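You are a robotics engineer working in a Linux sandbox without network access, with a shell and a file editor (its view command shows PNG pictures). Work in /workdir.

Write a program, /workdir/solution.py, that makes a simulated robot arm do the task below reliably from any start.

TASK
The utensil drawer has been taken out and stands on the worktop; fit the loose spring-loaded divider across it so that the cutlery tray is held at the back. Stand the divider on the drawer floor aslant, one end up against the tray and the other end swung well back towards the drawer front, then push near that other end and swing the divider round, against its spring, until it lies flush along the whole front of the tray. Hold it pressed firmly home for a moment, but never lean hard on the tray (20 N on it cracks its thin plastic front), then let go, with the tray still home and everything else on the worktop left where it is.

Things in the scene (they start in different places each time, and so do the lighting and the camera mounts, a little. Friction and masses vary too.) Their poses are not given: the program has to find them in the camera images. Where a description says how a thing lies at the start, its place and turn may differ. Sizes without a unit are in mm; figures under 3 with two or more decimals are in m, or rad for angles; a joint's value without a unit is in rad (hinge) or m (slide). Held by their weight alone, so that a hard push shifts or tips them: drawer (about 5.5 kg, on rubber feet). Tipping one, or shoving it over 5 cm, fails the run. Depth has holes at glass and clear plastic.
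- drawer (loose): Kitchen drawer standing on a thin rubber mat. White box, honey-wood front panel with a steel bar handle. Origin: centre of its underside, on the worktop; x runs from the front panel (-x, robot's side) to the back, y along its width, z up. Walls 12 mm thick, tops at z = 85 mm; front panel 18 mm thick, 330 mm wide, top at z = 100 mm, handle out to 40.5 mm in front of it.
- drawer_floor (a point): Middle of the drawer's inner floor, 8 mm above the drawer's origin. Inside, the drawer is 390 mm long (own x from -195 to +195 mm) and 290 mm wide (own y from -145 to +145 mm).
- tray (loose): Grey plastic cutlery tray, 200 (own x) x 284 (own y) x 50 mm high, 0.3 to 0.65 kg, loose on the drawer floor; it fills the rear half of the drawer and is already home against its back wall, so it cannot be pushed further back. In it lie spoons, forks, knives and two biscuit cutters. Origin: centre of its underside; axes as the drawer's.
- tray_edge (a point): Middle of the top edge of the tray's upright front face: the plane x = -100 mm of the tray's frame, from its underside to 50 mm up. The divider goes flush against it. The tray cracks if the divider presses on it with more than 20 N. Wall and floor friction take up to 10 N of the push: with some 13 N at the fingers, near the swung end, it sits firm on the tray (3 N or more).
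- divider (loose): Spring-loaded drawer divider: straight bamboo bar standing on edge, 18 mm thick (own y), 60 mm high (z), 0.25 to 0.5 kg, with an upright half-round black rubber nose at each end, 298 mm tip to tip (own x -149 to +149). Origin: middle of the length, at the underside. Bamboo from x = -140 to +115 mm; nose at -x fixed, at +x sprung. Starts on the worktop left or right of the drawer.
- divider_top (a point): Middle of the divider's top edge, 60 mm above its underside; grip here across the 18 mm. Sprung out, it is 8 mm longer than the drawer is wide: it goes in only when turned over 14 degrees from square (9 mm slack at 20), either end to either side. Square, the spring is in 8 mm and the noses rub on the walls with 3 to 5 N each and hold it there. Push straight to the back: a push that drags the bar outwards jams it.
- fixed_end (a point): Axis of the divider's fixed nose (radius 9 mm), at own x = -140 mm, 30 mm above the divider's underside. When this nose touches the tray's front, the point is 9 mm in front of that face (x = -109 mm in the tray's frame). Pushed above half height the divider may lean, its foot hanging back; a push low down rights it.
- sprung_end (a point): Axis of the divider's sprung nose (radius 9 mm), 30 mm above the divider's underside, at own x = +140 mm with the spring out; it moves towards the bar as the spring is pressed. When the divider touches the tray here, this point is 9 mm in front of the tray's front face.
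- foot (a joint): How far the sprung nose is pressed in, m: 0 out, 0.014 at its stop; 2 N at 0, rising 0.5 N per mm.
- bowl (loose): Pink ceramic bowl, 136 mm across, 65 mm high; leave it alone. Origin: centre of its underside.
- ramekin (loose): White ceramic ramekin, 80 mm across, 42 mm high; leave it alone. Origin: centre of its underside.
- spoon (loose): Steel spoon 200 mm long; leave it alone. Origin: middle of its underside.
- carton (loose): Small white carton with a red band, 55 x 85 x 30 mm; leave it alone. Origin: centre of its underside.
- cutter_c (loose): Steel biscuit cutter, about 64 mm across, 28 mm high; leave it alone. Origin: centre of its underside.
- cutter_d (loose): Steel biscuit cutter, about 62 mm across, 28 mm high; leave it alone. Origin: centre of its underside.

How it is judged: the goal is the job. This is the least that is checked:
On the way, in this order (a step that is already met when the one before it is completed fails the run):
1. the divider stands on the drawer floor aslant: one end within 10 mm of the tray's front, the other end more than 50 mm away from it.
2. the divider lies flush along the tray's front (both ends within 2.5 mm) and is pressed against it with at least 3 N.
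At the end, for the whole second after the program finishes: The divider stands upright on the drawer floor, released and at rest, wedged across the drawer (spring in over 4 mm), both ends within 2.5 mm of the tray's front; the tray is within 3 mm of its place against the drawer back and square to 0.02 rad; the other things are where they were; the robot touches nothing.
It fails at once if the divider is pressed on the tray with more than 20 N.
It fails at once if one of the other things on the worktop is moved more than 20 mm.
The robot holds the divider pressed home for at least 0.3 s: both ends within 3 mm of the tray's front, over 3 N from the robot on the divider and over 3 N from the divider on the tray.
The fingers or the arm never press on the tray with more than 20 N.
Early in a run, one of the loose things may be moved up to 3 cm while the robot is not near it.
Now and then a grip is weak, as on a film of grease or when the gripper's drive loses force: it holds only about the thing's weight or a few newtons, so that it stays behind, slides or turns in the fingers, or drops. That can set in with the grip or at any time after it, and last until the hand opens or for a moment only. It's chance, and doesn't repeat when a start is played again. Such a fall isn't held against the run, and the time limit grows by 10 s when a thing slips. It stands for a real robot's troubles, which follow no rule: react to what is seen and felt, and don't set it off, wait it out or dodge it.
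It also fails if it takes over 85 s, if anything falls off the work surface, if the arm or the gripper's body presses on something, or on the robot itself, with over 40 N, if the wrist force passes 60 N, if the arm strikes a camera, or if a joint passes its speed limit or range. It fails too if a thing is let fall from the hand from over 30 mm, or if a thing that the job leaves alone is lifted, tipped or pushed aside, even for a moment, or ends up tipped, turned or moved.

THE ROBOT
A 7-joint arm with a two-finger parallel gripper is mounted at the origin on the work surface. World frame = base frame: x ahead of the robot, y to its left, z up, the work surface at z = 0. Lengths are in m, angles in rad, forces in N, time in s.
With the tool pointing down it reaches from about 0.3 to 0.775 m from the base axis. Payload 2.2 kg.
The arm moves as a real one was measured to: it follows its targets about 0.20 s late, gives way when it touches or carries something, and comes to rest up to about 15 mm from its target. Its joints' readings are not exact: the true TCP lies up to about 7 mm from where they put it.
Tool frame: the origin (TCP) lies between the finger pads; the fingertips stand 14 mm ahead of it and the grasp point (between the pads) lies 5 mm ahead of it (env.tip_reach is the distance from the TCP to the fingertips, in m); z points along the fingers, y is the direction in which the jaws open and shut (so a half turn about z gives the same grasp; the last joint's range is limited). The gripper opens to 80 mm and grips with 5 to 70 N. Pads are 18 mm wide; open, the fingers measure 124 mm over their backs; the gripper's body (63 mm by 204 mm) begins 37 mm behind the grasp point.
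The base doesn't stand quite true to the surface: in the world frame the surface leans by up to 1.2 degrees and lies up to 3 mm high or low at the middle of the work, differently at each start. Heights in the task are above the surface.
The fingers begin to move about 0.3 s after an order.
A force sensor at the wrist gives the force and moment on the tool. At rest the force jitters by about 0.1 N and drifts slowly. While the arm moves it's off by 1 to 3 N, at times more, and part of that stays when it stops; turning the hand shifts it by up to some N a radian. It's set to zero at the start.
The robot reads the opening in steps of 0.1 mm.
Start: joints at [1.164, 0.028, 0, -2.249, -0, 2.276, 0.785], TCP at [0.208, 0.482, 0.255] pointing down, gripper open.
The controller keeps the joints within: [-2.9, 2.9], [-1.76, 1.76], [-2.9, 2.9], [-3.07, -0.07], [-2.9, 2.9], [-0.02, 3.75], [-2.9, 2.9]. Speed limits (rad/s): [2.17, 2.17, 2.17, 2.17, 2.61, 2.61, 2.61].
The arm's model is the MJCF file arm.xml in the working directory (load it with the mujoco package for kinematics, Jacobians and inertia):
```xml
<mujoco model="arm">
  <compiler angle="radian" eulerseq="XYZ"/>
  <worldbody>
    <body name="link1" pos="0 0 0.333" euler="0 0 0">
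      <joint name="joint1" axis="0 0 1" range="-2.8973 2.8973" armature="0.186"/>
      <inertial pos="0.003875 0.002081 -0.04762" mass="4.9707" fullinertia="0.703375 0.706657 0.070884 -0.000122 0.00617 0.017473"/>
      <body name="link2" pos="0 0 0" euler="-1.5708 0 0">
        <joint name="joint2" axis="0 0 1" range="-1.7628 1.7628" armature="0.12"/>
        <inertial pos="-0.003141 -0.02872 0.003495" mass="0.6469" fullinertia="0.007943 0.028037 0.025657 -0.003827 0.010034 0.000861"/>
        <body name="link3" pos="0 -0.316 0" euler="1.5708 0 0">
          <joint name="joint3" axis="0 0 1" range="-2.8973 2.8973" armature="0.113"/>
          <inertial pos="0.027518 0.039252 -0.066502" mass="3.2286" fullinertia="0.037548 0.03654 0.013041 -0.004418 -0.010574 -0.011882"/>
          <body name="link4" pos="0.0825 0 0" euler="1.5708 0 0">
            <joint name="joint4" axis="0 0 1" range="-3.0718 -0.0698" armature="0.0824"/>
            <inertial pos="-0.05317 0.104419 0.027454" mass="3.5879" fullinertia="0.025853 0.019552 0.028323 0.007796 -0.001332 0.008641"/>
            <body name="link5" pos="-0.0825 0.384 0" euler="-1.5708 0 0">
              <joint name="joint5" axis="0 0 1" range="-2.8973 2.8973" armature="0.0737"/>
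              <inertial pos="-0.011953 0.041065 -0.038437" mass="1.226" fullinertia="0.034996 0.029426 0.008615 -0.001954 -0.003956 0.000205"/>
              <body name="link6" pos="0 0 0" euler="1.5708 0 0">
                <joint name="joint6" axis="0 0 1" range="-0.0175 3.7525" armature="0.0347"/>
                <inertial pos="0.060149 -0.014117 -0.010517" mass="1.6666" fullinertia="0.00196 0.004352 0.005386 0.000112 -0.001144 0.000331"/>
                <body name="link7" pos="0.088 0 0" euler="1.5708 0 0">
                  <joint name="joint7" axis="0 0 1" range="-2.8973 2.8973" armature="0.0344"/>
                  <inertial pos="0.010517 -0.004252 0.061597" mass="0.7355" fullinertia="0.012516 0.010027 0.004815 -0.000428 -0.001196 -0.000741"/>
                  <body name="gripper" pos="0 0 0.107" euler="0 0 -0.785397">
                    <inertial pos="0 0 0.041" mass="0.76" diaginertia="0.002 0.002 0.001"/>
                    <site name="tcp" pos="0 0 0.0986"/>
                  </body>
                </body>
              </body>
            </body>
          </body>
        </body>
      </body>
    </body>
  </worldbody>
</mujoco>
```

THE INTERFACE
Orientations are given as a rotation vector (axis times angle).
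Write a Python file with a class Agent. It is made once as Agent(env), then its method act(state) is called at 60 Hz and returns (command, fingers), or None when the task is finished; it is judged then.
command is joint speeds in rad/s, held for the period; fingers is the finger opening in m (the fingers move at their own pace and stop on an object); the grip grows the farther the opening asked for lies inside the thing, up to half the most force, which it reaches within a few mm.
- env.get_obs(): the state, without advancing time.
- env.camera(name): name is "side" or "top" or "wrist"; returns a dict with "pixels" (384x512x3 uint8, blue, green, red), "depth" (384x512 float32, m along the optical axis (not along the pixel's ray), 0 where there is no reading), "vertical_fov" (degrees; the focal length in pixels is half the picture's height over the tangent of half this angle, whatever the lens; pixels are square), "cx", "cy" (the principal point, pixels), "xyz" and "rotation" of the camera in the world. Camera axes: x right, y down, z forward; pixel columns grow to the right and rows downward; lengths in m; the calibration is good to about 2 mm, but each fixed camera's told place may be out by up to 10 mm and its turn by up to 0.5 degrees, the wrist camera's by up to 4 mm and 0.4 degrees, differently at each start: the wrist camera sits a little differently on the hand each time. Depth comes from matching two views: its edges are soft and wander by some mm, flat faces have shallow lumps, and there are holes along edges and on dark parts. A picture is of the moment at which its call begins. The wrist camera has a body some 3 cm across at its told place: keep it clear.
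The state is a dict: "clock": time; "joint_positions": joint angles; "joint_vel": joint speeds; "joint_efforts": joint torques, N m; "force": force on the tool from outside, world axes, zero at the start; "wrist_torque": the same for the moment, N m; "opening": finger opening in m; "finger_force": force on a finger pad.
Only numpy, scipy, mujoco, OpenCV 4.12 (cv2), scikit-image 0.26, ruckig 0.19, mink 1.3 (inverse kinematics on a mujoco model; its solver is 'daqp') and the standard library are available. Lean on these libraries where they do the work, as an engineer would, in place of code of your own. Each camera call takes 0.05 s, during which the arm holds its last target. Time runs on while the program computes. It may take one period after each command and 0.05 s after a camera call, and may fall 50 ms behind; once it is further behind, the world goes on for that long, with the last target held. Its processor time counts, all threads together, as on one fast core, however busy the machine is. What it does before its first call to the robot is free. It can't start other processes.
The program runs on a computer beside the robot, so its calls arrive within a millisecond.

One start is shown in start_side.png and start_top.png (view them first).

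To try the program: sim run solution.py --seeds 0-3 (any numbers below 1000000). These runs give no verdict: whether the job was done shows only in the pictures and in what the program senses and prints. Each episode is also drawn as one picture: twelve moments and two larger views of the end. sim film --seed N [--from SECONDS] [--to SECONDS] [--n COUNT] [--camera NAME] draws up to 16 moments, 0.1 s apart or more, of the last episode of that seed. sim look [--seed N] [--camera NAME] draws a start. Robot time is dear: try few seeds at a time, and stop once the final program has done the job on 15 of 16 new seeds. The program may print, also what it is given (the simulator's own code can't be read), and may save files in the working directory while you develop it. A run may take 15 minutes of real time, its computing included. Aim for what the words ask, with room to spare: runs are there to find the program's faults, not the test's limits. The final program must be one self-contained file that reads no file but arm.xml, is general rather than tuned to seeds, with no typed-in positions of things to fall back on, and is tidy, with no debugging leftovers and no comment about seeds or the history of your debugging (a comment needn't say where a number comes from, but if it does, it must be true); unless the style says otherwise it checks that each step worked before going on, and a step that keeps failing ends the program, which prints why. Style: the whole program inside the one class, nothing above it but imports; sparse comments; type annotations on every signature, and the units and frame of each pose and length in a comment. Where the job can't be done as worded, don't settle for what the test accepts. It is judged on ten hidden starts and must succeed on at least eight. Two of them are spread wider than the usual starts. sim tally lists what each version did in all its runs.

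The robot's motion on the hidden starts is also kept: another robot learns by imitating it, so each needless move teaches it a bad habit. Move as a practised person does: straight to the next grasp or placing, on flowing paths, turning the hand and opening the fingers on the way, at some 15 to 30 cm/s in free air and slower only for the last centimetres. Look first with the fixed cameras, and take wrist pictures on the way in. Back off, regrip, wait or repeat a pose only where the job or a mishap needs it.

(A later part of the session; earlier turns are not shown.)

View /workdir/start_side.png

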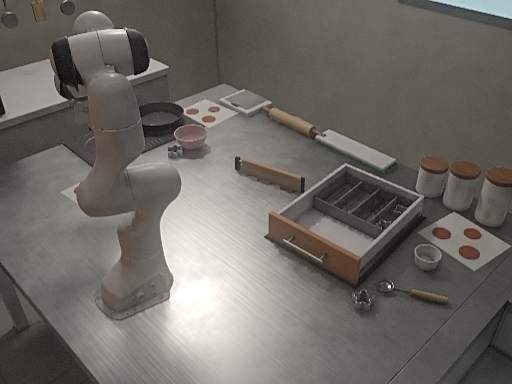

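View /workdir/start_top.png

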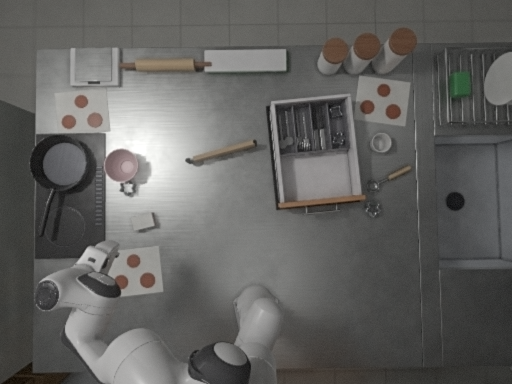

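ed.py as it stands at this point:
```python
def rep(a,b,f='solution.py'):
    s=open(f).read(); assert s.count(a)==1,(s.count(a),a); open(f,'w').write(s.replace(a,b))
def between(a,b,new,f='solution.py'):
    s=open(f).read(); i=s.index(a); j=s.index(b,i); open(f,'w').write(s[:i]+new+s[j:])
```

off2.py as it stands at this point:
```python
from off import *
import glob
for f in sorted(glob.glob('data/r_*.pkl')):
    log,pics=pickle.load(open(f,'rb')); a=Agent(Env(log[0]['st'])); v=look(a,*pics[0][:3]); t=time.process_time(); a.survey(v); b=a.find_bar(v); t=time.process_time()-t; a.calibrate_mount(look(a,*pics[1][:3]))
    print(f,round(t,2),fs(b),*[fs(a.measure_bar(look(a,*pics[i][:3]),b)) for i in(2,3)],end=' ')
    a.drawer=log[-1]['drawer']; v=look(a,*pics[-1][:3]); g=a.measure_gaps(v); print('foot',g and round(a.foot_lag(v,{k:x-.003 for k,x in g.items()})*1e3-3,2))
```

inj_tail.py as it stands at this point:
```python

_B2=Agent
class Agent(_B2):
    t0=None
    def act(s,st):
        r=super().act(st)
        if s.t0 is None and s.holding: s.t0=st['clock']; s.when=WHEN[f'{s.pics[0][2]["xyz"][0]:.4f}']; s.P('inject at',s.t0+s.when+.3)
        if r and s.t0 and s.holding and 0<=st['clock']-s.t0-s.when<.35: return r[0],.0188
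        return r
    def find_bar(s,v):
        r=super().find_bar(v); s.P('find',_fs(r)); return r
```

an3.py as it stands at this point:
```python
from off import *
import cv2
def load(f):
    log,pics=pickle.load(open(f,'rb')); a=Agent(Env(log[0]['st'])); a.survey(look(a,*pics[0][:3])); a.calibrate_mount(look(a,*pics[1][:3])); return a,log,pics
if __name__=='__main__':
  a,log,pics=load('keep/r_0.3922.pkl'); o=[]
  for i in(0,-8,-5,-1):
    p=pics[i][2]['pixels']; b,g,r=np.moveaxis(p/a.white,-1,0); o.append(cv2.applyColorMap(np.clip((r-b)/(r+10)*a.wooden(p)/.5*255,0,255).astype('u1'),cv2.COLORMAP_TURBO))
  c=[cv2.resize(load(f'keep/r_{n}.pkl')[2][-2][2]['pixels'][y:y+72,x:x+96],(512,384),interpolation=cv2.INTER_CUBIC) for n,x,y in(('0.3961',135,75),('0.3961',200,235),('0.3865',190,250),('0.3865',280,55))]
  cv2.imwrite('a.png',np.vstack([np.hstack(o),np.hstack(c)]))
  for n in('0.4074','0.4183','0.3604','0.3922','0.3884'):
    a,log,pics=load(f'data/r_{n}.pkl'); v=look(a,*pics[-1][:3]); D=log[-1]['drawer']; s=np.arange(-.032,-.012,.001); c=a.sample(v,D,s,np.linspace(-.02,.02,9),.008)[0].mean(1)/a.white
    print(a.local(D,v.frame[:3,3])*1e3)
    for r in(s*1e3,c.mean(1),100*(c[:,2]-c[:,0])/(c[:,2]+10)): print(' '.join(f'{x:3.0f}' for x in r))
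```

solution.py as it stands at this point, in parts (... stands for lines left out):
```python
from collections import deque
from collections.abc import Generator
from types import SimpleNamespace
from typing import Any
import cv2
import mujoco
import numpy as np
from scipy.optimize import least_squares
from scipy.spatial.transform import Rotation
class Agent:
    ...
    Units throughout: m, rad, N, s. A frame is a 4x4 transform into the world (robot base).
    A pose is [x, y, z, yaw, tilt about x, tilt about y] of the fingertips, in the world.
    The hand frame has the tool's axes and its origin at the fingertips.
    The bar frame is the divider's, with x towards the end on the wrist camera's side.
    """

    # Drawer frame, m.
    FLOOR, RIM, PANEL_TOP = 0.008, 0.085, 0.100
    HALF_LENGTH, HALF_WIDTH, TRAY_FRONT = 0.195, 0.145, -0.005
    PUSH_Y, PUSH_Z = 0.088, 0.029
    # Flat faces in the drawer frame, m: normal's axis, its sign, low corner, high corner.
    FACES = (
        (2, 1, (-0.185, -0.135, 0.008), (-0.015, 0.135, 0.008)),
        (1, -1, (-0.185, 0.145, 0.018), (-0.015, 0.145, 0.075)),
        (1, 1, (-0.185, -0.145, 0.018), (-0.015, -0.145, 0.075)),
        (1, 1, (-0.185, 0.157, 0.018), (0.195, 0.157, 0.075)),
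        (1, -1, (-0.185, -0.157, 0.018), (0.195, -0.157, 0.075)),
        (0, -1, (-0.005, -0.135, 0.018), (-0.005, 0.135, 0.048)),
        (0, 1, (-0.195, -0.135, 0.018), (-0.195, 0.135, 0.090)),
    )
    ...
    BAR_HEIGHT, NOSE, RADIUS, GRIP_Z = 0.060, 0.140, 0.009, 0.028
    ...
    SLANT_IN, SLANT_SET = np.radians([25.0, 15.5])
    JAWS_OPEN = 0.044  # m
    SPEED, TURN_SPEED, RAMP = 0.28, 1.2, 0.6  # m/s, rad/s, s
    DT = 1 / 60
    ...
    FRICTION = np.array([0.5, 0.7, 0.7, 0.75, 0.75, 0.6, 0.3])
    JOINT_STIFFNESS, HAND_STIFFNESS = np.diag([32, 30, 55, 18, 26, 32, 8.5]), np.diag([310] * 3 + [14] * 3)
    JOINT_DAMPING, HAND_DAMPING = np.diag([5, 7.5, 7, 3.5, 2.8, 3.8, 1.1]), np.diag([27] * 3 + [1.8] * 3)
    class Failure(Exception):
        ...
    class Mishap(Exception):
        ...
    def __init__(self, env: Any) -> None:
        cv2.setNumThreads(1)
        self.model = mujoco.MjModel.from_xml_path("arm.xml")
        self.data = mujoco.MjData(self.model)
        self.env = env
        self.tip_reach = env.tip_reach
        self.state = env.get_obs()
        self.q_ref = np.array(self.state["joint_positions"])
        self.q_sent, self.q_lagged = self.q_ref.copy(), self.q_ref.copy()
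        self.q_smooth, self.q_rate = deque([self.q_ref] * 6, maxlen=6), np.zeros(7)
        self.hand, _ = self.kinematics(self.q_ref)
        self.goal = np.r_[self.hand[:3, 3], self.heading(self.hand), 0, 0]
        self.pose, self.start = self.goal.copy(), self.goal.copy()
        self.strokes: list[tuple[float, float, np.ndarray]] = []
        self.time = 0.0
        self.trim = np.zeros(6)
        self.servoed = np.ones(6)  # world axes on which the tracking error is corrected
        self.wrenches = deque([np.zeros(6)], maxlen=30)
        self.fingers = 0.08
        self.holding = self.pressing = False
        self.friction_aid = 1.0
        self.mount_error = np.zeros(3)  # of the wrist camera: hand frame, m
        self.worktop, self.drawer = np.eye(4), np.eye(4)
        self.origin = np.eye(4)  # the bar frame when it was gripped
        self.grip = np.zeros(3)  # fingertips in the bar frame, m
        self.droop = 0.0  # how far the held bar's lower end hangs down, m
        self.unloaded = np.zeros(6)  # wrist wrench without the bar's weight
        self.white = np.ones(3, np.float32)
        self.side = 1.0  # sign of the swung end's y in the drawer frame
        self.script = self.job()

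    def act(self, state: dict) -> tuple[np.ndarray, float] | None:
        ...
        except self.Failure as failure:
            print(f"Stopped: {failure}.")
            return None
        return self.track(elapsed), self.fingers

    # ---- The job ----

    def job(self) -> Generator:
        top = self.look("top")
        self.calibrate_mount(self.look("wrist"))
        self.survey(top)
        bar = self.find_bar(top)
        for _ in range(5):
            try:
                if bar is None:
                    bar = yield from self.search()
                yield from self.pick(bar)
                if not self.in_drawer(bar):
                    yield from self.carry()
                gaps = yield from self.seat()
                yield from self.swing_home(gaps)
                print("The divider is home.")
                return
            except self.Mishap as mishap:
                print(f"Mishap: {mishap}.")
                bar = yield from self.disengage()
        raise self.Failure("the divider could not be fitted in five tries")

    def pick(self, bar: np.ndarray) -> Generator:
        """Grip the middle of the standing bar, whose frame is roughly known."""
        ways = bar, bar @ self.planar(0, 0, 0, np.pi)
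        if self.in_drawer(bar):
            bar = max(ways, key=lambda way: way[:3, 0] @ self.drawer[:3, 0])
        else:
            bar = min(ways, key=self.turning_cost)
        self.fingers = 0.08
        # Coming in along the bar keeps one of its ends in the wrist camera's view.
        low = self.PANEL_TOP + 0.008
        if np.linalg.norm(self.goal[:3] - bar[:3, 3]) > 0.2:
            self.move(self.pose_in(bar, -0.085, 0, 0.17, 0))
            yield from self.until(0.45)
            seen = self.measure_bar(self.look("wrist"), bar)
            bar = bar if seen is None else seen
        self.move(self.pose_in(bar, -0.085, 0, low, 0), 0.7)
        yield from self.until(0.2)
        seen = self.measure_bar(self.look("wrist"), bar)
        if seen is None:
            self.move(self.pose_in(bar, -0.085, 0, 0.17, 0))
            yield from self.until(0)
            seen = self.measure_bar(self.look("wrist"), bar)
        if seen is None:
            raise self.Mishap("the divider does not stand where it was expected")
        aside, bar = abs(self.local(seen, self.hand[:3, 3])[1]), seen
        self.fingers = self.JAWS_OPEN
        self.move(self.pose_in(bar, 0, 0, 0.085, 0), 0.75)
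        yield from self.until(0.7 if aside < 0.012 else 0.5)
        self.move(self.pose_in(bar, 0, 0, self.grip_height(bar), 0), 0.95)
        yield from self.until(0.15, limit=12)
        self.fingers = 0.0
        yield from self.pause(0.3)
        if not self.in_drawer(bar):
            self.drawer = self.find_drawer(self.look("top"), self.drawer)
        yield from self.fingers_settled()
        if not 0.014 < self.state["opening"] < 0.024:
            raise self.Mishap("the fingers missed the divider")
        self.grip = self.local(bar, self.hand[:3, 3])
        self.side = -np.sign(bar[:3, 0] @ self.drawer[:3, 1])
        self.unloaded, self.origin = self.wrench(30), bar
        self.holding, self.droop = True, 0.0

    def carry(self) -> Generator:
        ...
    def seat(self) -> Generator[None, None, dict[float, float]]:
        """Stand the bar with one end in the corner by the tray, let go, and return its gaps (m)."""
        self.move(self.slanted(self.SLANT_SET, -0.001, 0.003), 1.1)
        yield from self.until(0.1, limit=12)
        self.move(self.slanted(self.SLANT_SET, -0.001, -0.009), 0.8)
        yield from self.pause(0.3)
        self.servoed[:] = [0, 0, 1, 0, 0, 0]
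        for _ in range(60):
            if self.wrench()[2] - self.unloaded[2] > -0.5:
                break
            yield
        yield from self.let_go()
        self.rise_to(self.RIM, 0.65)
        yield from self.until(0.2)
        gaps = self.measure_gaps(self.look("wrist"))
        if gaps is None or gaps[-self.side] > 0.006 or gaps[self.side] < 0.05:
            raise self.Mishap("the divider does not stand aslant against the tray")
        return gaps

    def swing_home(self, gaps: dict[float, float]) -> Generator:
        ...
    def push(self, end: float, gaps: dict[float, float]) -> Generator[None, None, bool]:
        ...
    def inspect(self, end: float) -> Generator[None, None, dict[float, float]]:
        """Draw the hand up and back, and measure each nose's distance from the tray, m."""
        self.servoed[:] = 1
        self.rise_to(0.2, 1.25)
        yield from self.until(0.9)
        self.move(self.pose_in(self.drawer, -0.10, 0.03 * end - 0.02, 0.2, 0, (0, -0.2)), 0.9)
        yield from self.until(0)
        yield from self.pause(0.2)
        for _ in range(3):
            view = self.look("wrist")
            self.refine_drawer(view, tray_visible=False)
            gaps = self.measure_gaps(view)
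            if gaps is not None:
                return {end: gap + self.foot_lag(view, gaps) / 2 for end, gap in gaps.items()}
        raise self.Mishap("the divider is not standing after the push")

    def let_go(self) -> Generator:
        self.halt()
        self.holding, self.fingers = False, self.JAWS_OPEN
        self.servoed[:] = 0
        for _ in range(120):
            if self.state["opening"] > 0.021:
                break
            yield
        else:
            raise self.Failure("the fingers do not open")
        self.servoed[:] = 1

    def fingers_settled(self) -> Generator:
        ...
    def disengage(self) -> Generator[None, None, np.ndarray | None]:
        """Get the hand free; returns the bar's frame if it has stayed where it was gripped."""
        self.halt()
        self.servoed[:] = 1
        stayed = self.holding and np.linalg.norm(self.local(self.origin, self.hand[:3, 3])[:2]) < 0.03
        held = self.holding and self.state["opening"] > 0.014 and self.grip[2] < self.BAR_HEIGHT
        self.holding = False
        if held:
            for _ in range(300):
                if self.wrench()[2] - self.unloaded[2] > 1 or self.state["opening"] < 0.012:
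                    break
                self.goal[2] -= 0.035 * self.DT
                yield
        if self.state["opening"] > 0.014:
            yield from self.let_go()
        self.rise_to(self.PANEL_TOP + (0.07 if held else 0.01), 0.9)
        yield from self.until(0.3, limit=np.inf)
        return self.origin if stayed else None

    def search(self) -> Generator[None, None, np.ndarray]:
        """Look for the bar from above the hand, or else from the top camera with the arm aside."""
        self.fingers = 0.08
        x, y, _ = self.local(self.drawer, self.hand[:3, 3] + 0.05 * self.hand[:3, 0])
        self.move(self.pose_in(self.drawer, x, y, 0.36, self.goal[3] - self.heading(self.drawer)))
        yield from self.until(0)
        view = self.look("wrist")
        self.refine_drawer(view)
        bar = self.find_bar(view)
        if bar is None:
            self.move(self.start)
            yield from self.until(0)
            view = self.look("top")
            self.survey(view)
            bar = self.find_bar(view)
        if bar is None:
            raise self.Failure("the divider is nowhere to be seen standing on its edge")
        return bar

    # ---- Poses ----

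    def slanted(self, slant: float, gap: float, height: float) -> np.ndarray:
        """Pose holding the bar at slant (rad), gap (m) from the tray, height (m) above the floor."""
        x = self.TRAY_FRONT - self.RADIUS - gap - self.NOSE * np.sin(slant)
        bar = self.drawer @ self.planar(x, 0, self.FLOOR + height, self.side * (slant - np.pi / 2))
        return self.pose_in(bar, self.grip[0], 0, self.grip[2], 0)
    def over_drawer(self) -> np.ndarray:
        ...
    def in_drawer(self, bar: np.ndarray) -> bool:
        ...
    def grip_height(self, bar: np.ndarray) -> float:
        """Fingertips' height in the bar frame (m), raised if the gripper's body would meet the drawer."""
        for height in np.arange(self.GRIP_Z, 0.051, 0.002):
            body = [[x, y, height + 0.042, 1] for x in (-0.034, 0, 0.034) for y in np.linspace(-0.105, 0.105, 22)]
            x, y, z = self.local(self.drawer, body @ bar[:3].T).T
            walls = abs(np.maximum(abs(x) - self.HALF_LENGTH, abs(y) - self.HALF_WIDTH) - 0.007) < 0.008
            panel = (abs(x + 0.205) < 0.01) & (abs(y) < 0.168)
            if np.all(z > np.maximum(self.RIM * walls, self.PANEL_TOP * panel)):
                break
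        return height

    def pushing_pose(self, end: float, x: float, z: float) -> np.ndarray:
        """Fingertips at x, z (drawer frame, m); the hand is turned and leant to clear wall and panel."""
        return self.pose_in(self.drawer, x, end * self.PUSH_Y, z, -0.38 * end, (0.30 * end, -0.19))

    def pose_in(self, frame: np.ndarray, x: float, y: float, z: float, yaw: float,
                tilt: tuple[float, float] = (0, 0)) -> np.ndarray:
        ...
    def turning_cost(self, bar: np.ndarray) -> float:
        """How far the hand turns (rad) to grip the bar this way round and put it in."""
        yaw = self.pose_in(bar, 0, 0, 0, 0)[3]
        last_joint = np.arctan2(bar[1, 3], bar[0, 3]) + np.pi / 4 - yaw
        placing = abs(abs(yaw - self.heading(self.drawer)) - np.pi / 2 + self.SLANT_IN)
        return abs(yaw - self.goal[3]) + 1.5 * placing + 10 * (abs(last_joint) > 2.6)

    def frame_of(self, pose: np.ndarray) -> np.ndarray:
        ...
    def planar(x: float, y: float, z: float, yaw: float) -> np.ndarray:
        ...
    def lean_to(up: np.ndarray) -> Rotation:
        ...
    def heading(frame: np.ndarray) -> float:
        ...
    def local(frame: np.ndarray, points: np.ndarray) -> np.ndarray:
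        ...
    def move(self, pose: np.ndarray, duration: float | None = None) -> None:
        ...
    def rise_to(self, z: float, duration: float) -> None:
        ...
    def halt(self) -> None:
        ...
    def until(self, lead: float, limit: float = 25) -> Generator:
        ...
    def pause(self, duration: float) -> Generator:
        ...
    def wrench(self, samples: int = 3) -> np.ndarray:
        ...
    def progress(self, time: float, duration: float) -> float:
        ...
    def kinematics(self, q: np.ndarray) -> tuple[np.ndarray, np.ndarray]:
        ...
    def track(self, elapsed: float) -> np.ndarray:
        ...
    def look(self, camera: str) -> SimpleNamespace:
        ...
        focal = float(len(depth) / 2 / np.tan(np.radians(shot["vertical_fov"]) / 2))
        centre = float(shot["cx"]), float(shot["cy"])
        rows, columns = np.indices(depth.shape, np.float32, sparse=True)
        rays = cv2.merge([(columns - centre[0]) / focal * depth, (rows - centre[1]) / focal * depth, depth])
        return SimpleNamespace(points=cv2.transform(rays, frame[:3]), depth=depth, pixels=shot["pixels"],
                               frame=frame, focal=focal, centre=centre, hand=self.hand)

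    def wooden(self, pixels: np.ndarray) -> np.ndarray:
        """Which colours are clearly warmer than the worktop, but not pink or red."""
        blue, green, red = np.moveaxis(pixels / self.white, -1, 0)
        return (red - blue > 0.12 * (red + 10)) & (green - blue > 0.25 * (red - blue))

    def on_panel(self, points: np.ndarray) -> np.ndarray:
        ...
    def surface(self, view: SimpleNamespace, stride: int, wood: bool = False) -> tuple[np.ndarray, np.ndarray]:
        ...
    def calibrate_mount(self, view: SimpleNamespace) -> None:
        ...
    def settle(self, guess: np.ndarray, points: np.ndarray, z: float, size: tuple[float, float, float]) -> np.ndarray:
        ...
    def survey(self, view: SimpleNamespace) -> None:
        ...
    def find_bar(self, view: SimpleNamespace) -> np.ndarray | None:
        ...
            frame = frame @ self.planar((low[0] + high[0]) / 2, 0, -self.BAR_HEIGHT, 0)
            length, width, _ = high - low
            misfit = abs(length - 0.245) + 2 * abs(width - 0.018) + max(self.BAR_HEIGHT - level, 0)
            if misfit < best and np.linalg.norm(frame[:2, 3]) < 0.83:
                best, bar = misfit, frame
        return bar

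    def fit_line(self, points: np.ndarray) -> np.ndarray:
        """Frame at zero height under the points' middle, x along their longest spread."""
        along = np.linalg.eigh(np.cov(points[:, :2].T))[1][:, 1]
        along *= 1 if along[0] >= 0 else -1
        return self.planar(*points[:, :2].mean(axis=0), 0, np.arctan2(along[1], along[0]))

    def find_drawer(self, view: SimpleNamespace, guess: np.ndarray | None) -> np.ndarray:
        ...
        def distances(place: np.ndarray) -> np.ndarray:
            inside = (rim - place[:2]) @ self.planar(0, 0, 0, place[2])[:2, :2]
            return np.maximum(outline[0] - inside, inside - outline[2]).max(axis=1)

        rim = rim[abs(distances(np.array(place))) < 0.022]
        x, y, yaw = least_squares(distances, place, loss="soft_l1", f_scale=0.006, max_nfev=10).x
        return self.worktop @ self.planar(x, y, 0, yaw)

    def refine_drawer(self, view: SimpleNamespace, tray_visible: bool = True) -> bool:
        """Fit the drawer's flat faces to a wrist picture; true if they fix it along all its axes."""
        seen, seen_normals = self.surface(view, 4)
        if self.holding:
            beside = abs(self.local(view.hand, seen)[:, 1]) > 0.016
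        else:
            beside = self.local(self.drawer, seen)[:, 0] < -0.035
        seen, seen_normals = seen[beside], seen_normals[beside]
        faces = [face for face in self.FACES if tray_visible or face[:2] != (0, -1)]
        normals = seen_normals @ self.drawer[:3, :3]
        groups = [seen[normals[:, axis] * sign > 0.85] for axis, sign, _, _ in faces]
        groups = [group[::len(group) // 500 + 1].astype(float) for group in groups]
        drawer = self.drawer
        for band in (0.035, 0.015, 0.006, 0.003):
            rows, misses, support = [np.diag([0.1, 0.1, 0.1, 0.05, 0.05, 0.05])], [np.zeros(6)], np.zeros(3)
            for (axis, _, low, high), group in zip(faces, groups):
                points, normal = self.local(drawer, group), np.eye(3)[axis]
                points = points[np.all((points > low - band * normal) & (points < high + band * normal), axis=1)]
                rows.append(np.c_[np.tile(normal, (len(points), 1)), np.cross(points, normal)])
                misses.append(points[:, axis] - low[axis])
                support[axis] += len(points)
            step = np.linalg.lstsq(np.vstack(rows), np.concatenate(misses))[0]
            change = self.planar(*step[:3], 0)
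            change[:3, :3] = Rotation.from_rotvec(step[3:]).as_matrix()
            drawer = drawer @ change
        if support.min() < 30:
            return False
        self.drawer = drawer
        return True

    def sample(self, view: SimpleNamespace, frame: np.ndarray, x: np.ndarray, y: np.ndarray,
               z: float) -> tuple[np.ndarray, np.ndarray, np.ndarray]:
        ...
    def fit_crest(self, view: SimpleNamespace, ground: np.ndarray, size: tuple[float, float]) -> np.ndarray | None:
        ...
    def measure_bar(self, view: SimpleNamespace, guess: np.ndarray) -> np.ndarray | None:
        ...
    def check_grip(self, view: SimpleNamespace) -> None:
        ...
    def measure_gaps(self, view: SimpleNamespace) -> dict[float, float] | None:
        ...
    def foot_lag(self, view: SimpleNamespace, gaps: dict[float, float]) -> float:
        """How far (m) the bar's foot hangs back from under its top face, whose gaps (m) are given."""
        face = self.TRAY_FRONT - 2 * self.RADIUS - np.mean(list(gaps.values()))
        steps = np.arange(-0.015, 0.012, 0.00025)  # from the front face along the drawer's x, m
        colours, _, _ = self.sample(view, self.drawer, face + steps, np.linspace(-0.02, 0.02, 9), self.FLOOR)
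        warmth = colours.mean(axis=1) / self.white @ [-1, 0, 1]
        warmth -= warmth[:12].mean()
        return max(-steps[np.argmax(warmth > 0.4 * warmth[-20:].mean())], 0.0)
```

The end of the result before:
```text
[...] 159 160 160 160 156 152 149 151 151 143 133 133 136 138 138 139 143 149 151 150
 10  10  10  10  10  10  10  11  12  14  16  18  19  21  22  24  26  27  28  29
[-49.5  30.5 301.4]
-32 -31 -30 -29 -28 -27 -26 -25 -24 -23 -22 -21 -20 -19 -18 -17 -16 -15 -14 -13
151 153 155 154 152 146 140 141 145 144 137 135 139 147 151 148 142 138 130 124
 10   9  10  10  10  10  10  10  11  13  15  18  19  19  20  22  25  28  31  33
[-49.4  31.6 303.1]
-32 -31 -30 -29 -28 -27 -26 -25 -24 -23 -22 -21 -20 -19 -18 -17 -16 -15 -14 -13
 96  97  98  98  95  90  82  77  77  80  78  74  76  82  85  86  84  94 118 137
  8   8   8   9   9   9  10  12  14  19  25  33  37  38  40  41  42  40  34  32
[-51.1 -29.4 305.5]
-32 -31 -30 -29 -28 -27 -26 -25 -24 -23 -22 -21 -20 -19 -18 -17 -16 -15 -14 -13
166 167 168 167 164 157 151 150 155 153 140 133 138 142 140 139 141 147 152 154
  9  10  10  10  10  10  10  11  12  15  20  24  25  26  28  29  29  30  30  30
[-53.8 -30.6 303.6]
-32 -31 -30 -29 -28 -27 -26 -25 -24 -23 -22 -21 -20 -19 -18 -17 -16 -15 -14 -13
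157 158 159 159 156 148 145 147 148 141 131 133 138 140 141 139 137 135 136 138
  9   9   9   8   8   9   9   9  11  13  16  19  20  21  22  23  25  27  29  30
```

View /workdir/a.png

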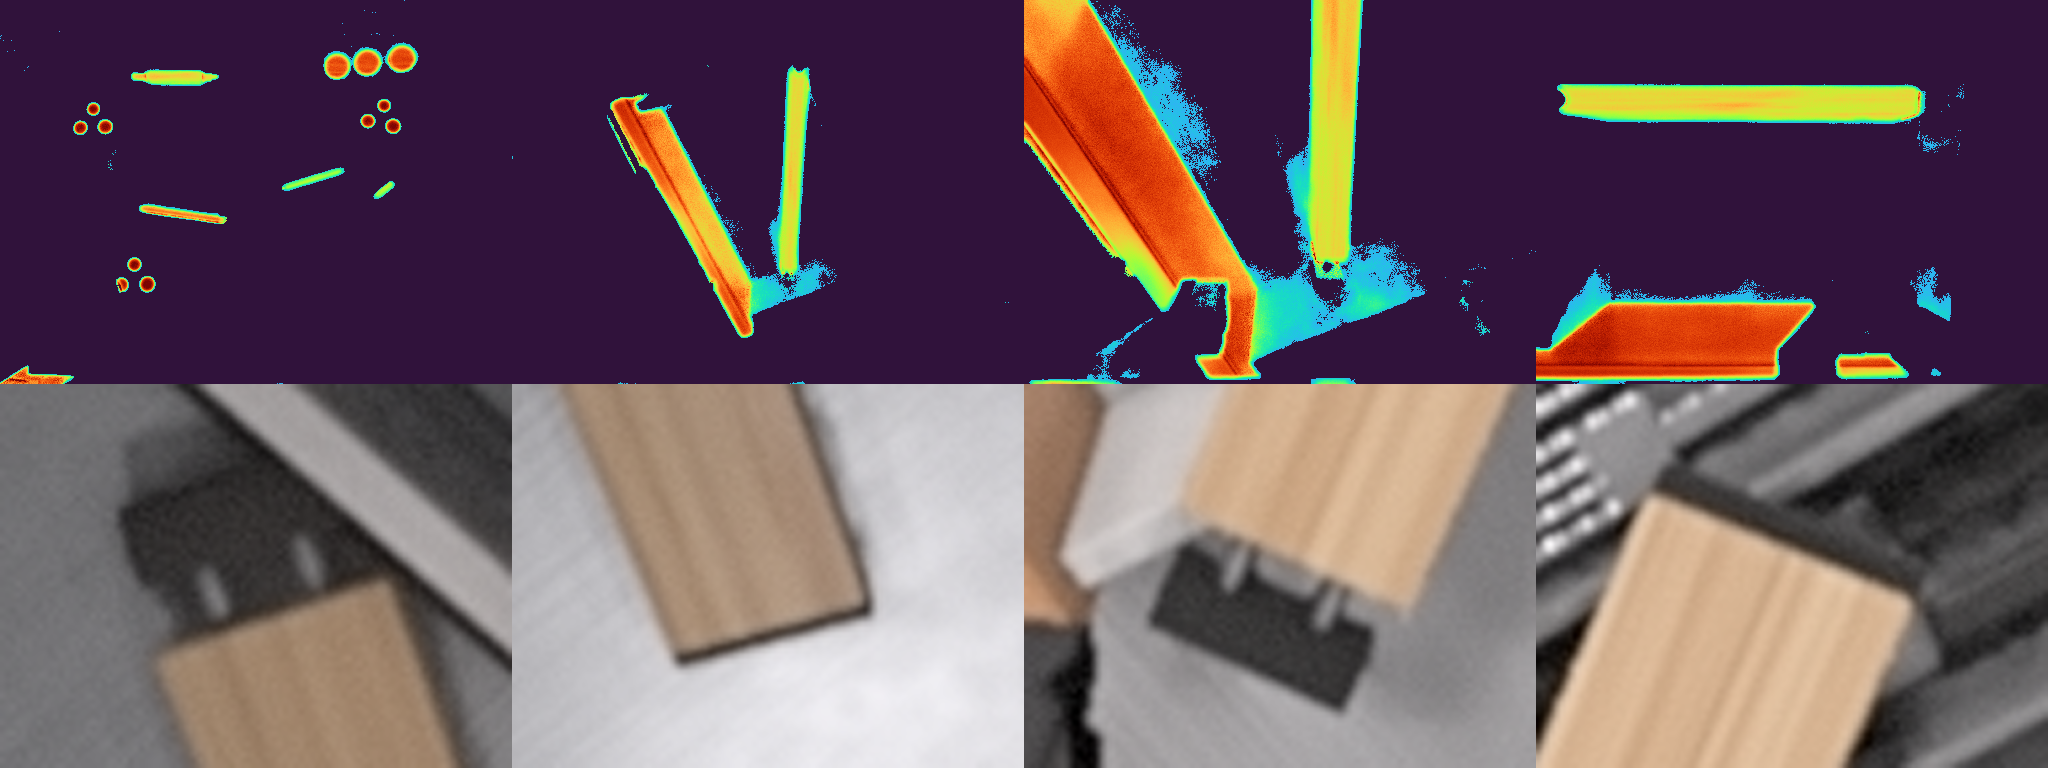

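```bash
cd /workdir; python - <<'E'
from ed import *
between("    def job(self)","        self.fingers = 0.08\n        # Coming",'''    def job(self) -> Generator:
        top = self.look("top")
        self.calibrate_mount(self.look("wrist"))
        self.survey(top)
        bar, _ = self.find_bar(top)
        if bar is None:
            bar, _ = self.find_bar(self.look("top"))
        if bar is None:
            raise self.Failure("the divider is not to be seen")
        self.free_spot = bar
        for _ in range(5):
            try:
                if bar is None:
                    bar = yield from self.retrieve()
                yield from self.pick(bar)
                if not self.in_drawer(self.origin):
                    yield from self.carry()
                gaps = yield from self.seat()
                yield from self.swing_home(gaps)
                print("The divider is home.")
                return
            except self.Mishap as mishap:
                print(f"Mishap: {mishap}.")
                bar = yield from self.disengage()
        raise self.Failure("the divider could not be fitted in five tries")

    def pick(self, bar: np.ndarray) -> Generator:
        """Grip the middle of the standing bar, whose frame is roughly known."""
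        ways, inside = (bar, bar @ self.planar(0, 0, 0, np.pi)), self.in_drawer(bar)
        if inside:
            bar = max(ways, key=lambda way: way[:3, 0] @ self.drawer[:3, 0])
        else:
            bar = min(ways, key=self.turning_cost)
''')
between("        low = self.PANEL_TOP + 0.008","        aside, bar",'''        far = np.linalg.norm(self.goal[:3] - bar[:3, 3]) > 0.2
        if far:
            self.move(self.pose_in(bar, -0.085, 0, 0.17, 0))
            yield from self.until(0.45)
            seen = self.measure_bar(self.look("wrist"), bar)
            bar = bar if seen is None else seen
        for back, height, lead in ((0.085, 0.11, 0.2 * far), (0.1, 0.19, 0)):
            self.move(self.pose_in(bar, -back, 0, height, 0), 0.7 if far else 0.9)
            yield from self.until(lead)
            view = self.look("wrist")
            seen = self.measure_bar(view, bar)
            if seen is not None and (not inside or self.refine_drawer(view)):
                break
        else:
            raise self.Mishap("the divider does not stand where it was expected")
''')
rep('''        if not self.in_drawer(bar):
            self.drawer = self.find_drawer''','''        if not self.drawer_refined:
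            self.drawer = self.find_drawer''')
between("    def search(self)","    # ---- Poses",'''    def search(self) -> Generator[None, None, tuple[np.ndarray, bool]]:
        """Look down for the bar around the hand, and then over the drawer and beside it."""
        self.fingers = 0.08
        for place in (self.hand, self.drawer, self.free_spot):
            x, y, _ = self.local(self.drawer, place[:3, 3] + 0.03 * self.hand[:3, 0])
            self.move(self.pose_in(self.drawer, x, y, 0.34, self.goal[3] - self.heading(self.drawer)))
            yield from self.until(0)
            view = self.look("wrist")
            self.refine_drawer(view)
            bar, flat = self.find_bar(view)
            if bar is not None:
                return bar, flat
        raise self.Failure("the divider is nowhere to be seen")

    def retrieve(self) -> Generator[None, None, np.ndarray]:
        """Find the lost bar, stand it on edge if it lies flat, and return its frame."""
        for _ in range(3):
            bar, flat = yield from self.search()
            if not flat:
                return bar
            # A bar dropped on the way tips forwards; its top edge is to end up on the free side.
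            free = np.sign(self.local(self.drawer, self.free_spot[:3, 3])[1])
            forwards = self.over_drawer()[:3] - self.free_spot[:3, 3]
            bar = max((bar, bar @ self.planar(0, 0, 0, np.pi)),
                      key=lambda way: (self.wrist_reaches(way), free * way[:3, 1] @ forwards))
            for along in (0, 0.02, -0.02, 0.04, -0.04):
                if self.has_room(self.pose_in(bar, along, 0, -0.013, 0), 0.08):
                    yield from self.lay_on_wall(bar, along, free)
                    return (yield from self.stand_up(free))
            yield from self.drag_clear(bar)
        raise self.Failure("there is no room to grip the fallen divider")

    def drag_clear(self, face: np.ndarray) -> Generator:
        """Slide the flat bar, whose upper face has this frame, away from the wall under the fingertips."""
        x, y, z = self.local(self.drawer, face[:3, 3])
        if abs(y) < self.HALF_WIDTH + 0.025:
            raise self.Failure("the divider lies flat in the drawer where the hand cannot grip it")
        outwards = np.sign(y)
        y = outwards * max(abs(y), self.HALF_WIDTH + 0.052)
        self.fingers = 0.0
        self.move(self.pose_in(self.drawer, x, y, z + 0.06, np.pi / 2))
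        yield from self.until(0.2)
        self.move(self.pose_in(self.drawer, x, y, z + 0.012, np.pi / 2))
        yield from self.until(0.1)
        yield from self.touch_down(self.wrench(10)[2] + 6)
        self.servoed[2] = 0
        self.move(self.goal + np.r_[0.09 * outwards * self.drawer[:3, 1], 0, 0, 0], 1.4)
        yield from self.until(0)
        self.rise_to(0.15, 0.9)
        yield from self.until(0.5)
        self.servoed[:] = 1

    def lay_on_wall(self, face: np.ndarray, along: float, free: float) -> Generator:
        """Grip the flat bar across its width, along (m) from its middle, and balance it on a side wall."""
        self.move(self.pose_in(face, along, 0, 0.07, 0))
        yield from self.until(0.25)
        self.move(self.pose_in(face, along, 0, -0.013, 0), 1.1)
        yield from self.until(0.1, limit=15)
        self.fingers = 0.0
        yield from self.pause(0.4)
        yield from self.fingers_settled()
        if not 0.054 < self.state["opening"] < 0.066:
            raise self.Mishap("the fingers missed the fallen divider")
        self.holding, self.unloaded, self.grip = True, self.wrench(30), np.zeros(3)
        wall = free * (self.HALF_WIDTH + 0.006)
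        self.rise_to(0.15, 1.0)
        yield from self.until(0.25)
        self.move(self.pose_in(self.drawer, along, wall, 0.14, 0))
        yield from self.until(0.2)
        self.move(self.pose_in(self.drawer, along, wall, self.RIM + 0.012, 0))
        yield from self.until(0)
        yield from self.touch_down(self.unloaded[2])
        yield from self.let_go()

    def stand_up(self, free: float) -> Generator[None, None, np.ndarray]:
        """Take the bar on the wall by its overhanging edge and stand it on the worktop; returns its frame."""
        wall, middle, tilt = free * (self.HALF_WIDTH + 0.006), self.RIM + 0.014, (-1.22 * free, 0)
        self.rise_to(0.16, 0.7)
        yield from self.until(0.3)
        self.fingers = 0.06
        self.move(self.pose_in(self.drawer, 0, wall + 0.07 * free, middle + 0.024, 0, tilt))
        yield from self.until(0.1)
        self.move(self.pose_in(self.drawer, 0, wall + 0.006 * free, middle, 0, tilt), 1.1)
        yield from self.until(0.1, limit=15)
        self.fingers = 0.0
        yield from self.pause(0.4)
        yield from self.fingers_settled()
        if not 0.014 < self.state["opening"] < 0.028:
            raise self.Mishap("the fingers missed the divider on the wall")
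        self.holding = True
        bar = self.drawer @ self.planar(0, wall + 0.16 * free, 0, 0)
        self.rise_to(0.15, 0.7)
        yield from self.until(0.4)
        self.move(self.pose_in(bar, 0, 0, 0.12, 0))
        yield from self.until(0.6)
        self.move(self.pose_in(bar, 0, 0, 0.055, 0))
        yield from self.until(0.1)
        yield from self.touch_down(self.wrench(10)[2] + 4)
        yield from self.let_go()
        self.rise_to(0.11, 0.7)
        yield from self.until(0.4)
        return bar

    def touch_down(self, force: float) -> Generator:
        """Sink until the wrist reads force (N) upwards."""
        for _ in range(360):
            if self.wrench()[2] > force or (self.holding and self.state["opening"] < 0.012):
                return
            self.goal[2] -= 0.025 * self.DT
            yield
        raise self.Failure("nothing was felt below the hand")

''')
between("        self.holding = False\n        if held:","        if self.state[\"opening\"] > 0.014:\n            yield from self.let_go",'''        if held:
            yield from self.touch_down(self.unloaded[2] + 1)
        self.holding = False
''')
between("        self.holding, self.fingers = False, self.JAWS_OPEN","                break",'''        gripped = self.state["opening"]
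        self.holding, self.fingers = False, self.JAWS_OPEN if gripped < 0.03 else 0.08
        self.servoed[:] = 0
        for _ in range(120):
            if self.state["opening"] > min(gripped + 0.003, 0.075):
''')
between("        for height in np.arange(self.GRIP_Z","    def pushing_pose",'''        for height in np.arange(self.GRIP_Z, 0.051, 0.004):
            if self.has_room(self.pose_in(bar, 0, 0, height, 0), self.JAWS_OPEN):
                break
        return height

    def has_room(self, pose: np.ndarray, opening: float) -> bool:
        """Whether the gripper's body and its fingers, at opening (m), clear the drawer and the tray."""
        # Outline with a margin: hand frame, m.
        body = [[x, y, -0.042, 1] for x in (-0.033, 0, 0.033) for y in np.linspace(-0.104, 0.104, 22)]
        tips = [[x, jaw * (opening / 2 + y), -0.003, 1] for x in (-0.01, 0.01) for jaw in (-1, 1) for y in (0, 0.016)]
        x, y, z = self.local(self.drawer, (body + tips) @ self.frame_of(pose)[:3].T).T
        outside = np.maximum(abs(x) - self.HALF_LENGTH, abs(y) - self.HALF_WIDTH)
        panel = (abs(x + 0.205) < 0.01) & (abs(y) < 0.168)
        tops = np.select([panel, abs(outside - 0.006) < 0.008, (outside < 0) & (x > self.TRAY_FRONT)],
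                         [self.PANEL_TOP, self.RIM, self.TRAY_TOP])
        return bool(np.all(z > tops))

''')
rep("FLOOR, RIM, PANEL_TOP = 0.008, 0.085","FLOOR, TRAY_TOP, RIM, PANEL_TOP = 0.008, 0.058, 0.085")
rep('''        last_joint = np.arctan2(bar[1, 3], bar[0, 3]) + np.pi / 4 - yaw
''','')
rep("10 * (abs(last_joint) > 2.6)\n",'''10 * (not self.wrist_reaches(bar))

    def wrist_reaches(self, bar: np.ndarray) -> bool:
        return abs(np.arctan2(bar[1, 3], bar[0, 3]) + np.pi / 4 - self.pose_in(bar, 0, 0, 0, 0)[3]) < 2.6
''')
rep("def wooden(self, pixels: np.ndarray)","def wooden(self, pixels: np.ndarray, warmth: float = 0.15)"); rep("red - blue > 0.12 *","red - blue > warmth *")
between("    def find_bar","    def fit_line",'''    def find_bar(self, view: SimpleNamespace) -> tuple[np.ndarray | None, bool]:
        """The bar's rough frame and False, or the frame of its upper face and True if it lies flat."""
        raised = (abs(self.local(self.drawer, view.points)[..., 2] - 0.1) < 0.089) & ~self.on_panel(view.points)
        for warmth in (0.13, 0.21, 0.08):
            wood = self.wooden(view.pixels, warmth) & raised
            _, labels = cv2.connectedComponents(cv2.dilate(wood.astype(np.uint8), np.ones((2, 2))))
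            points, labels = view.points[wood], labels[wood]
            blobs = [points[labels == label] for label in np.flatnonzero(np.bincount(labels) > 80)]
            fits = [self.fit_blob(blob) for blob in blobs if np.linalg.norm(blob[:, :2].mean(axis=0)) < 0.85]
            misfit, frame, flat = min(fits, key=lambda fit: fit[0], default=(1, None, False))
            if misfit < 0.06:
                return frame, flat
        return None, False

    def fit_blob(self, blob: np.ndarray) -> tuple[float, np.ndarray, bool]:
        """How unlike the bar these world points are (m), their frame as in find_bar, and whether flat."""
        spread, directions = np.linalg.eigh(np.cov(blob.T))
        flat = bool(abs(directions[2, 0]) > 0.75 and spread[1] > 0.013 ** 2)
        if flat:
            frame = self.planar(*blob.mean(axis=0), 0)
            frame[:3, :3] = self.lean_to(directions[:, 0] * directions[2, 0]).as_matrix()
            frame = self.settle(frame, blob, 0, (0.15, 0.15, 0.02))
        else:
            frame = self.drawer @ self.fit_line(self.local(self.drawer, blob))
            along, _, up = self.local(frame, blob).T
            slices = np.array_split(np.argsort(along), 10)[1:-1]
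            slope, level = np.polyfit([along[part].mean() for part in slices],
                                      [np.percentile(up[part], 80) for part in slices], 1)
            frame = frame @ self.planar(0, 0, level, 0)
            frame[:3, :3] = frame[:3, :3] @ self.lean_to(np.array([-slope, 0, 1])).as_matrix()
        width, height = (self.BAR_HEIGHT, 2 * self.RADIUS) if flat else (2 * self.RADIUS, self.BAR_HEIGHT)
        upper = blob[self.local(frame, blob)[:, 2] > -0.2 * height]
        frame = frame @ self.fit_line(self.local(frame, upper))
        low, high = np.percentile(self.local(frame, upper), [0.5, 99.5], axis=0)
        sunk = max(height - self.local(self.drawer, frame[:3, 3])[2], 0)
        misfit = abs(high[0] - low[0] - 0.248) + 2 * abs(high[1] - low[1] - width) + sunk
        return misfit, frame @ self.planar((low[0] + high[0]) / 2, 0, 0 if flat else -height, 0), flat

''')
rep('''        if self.holding:
            beside = abs(self.local(view.hand, seen)[:, 1]) > 0.016
        else:
            beside = self.local(self.drawer, seen)[:, 0] < -0.035
        seen, seen_normals = seen[beside], seen_normals[beside]
''','''        if self.holding:
            beside = abs(self.local(view.hand, seen)[:, 1]) > 0.016
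            seen, seen_normals = seen[beside], seen_normals[beside]
        # A bar that is not in the hand could be mistaken for the tray's front.
''')
rep("if tray_visible or","if self.holding or"); rep(", tray_visible: bool = True",""); rep(", tray_visible=False","")
rep("        self.drawer = drawer\n","        self.drawer, self.drawer_refined = drawer, True\n")
rep("        self.origin = np.eye(4)  #","        self.drawer_refined = False\n        self.free_spot = np.eye(4)  # the bar frame at the start\n        self.origin = np.eye(4)  #")
rep("self.pose, self.start = self.goal.copy(), self.goal.copy()","self.pose = self.goal.copy()")
between("        warmth = colours.mean(axis=1) / self.white @","        return max(-steps",'''        blue, _, red = (colours.mean(axis=1) / self.white).T
        warmth = (red - blue) / (red + 10)
''')
rep("warmth > 0.4 * warmth[-20:].mean()","warmth > warmth[:20].mean() + 0.07")
rep("if gaps is None or gaps[-self.side] > 0.006 or gaps[self.side] < 0.05:","if gaps is None or abs(gaps[-self.side]) > 0.007 or not 0.052 < gaps[self.side] < 0.095:")
rep("s.P('find',_fs(r))","s.P('find',_fs(r[0]),r[1])",'inj_tail.py')
E
cat > off3.py <<'E'
from an3 import *
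for n,i in(('0.3961',-2),('0.3865',-2),('0.3922',-8),('0.3790',-5)):
    a,log,pics=load(f'keep/r_{n}.pkl'); a.free_spot=a.find_bar(look(a,*pics[0][:3]))[0]; v=look(a,*pics[i][:3]); r=a.refine_drawer(v); b,f=a.find_bar(v); print(r,fs(a.drawer),fs(b),f,[a.has_room(a.pose_in(b,x,0,-.013,0),.08) for x in(0,.02,-.02,.04,-.04)])
    free=np.sign(a.local(a.drawer,a.free_spot[:3,3])[1]); w=free*.151
    for g in(a.pose_in(a.drawer,0,w,.14,0),a.pose_in(a.drawer,0,w+.07*free,.123,0,(-1.22*free,0)),a.pose_in(a.drawer,0,w,.099,0,(-1.22*free,0))):
        a.move(g); mx=0
        while a.strokes: q=a.q_ref; a.state=dict(joint_positions=a.q_lagged); a.track(1/60); mx=max(mx,abs(a.q_ref-q).max()*60)
    F=a.kinematics(a.q_ref)[0]; print('  q',a.q_ref,mx,(F[:3,3]-g[:3])*1e3,a.data.xpos[4:8].ravel()*1e3)
E
python off3.py; python off2.py | cut -c1-90
```

```text
False [ 484.3 -221.5   -5.8] [7.56, 1.07, 0.36] [475.6  21.7  19.6] [-23.4, -0.45, -0.45] True [False, False, False, False, False]
  q [ 0.3  0.5 -0.  -2.3 -1.3  1.9  2. ] 0.35506221101558655 [-0.  0.  0.] [206.8  54.  579.9 412.5  98.6 248.3 412.5  98.6 248.3 440.7 131.2 171.6]
True [532.  196.2   6.5] [-6.9, -1.3, 0.75] [486.1 117.   93.4] [31.52, 0.41, -11.72] True [True, True, True, True, True]
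  q [-0.3  0.5  0.  -2.2  1.3  1.8 -0.4] 0.3004881807173243 [-0. -0.  0.] [ 221.4  -68.5  563.1  450.6 -129.6  250.   450.6 -129.6  250.   485.2 -160.3  175.2]
True [601.8 265.    4.7] [-6.65, -0.29, -0.05] [532.4 275.9  12.5] [58.75, -0.34, 0.04] False [False, False, False, False, False]
  q [-0.1  0.6  0.  -2.   1.4  1.9 -0.2] 0.2771205352239897 [-0. -0.  0.] [251.7 -33.4 538.4 516.  -58.3 249.  516.  -58.3 249.  559.6 -89.3 179.1]
True [ 519.5 -202.7    2.2] [1.7, -1.74, -0.29] [ 442.2 -185.9    8. ] [65.82, -1.84, -0.07] False [False, False, False, False, False]
  q [ 0.3  0.6 -0.  -2.1 -1.2  1.8  1.9] 0.28077857403670414 [0. 0. 0.] [228.8  67.  556.2 465.5 126.7 248.5 465.5 126.7 248.5 503.7 154.9 174.4]
Traceback (most recent call last):
  File "/workdir/off2.py", line 5, in <module>
    print(f,round(t,2),fs(b),*[fs(a.measure_bar(look(a,*pics[i][:3]),b)) for i in(2,3)],end=' ')
                       ~~^^^
  File "/workdir/off.py", line 12, in fs
    def fs(F): return None if F is None else f"{F[:3,3]*1e3} {np.round(R.from_matrix(F[:3,:3]).as_euler('zyx',degrees=True),2).tolist()}"
                                                ~^^^^^^
TypeError: tuple indices must be integers or slices, not tuple
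```

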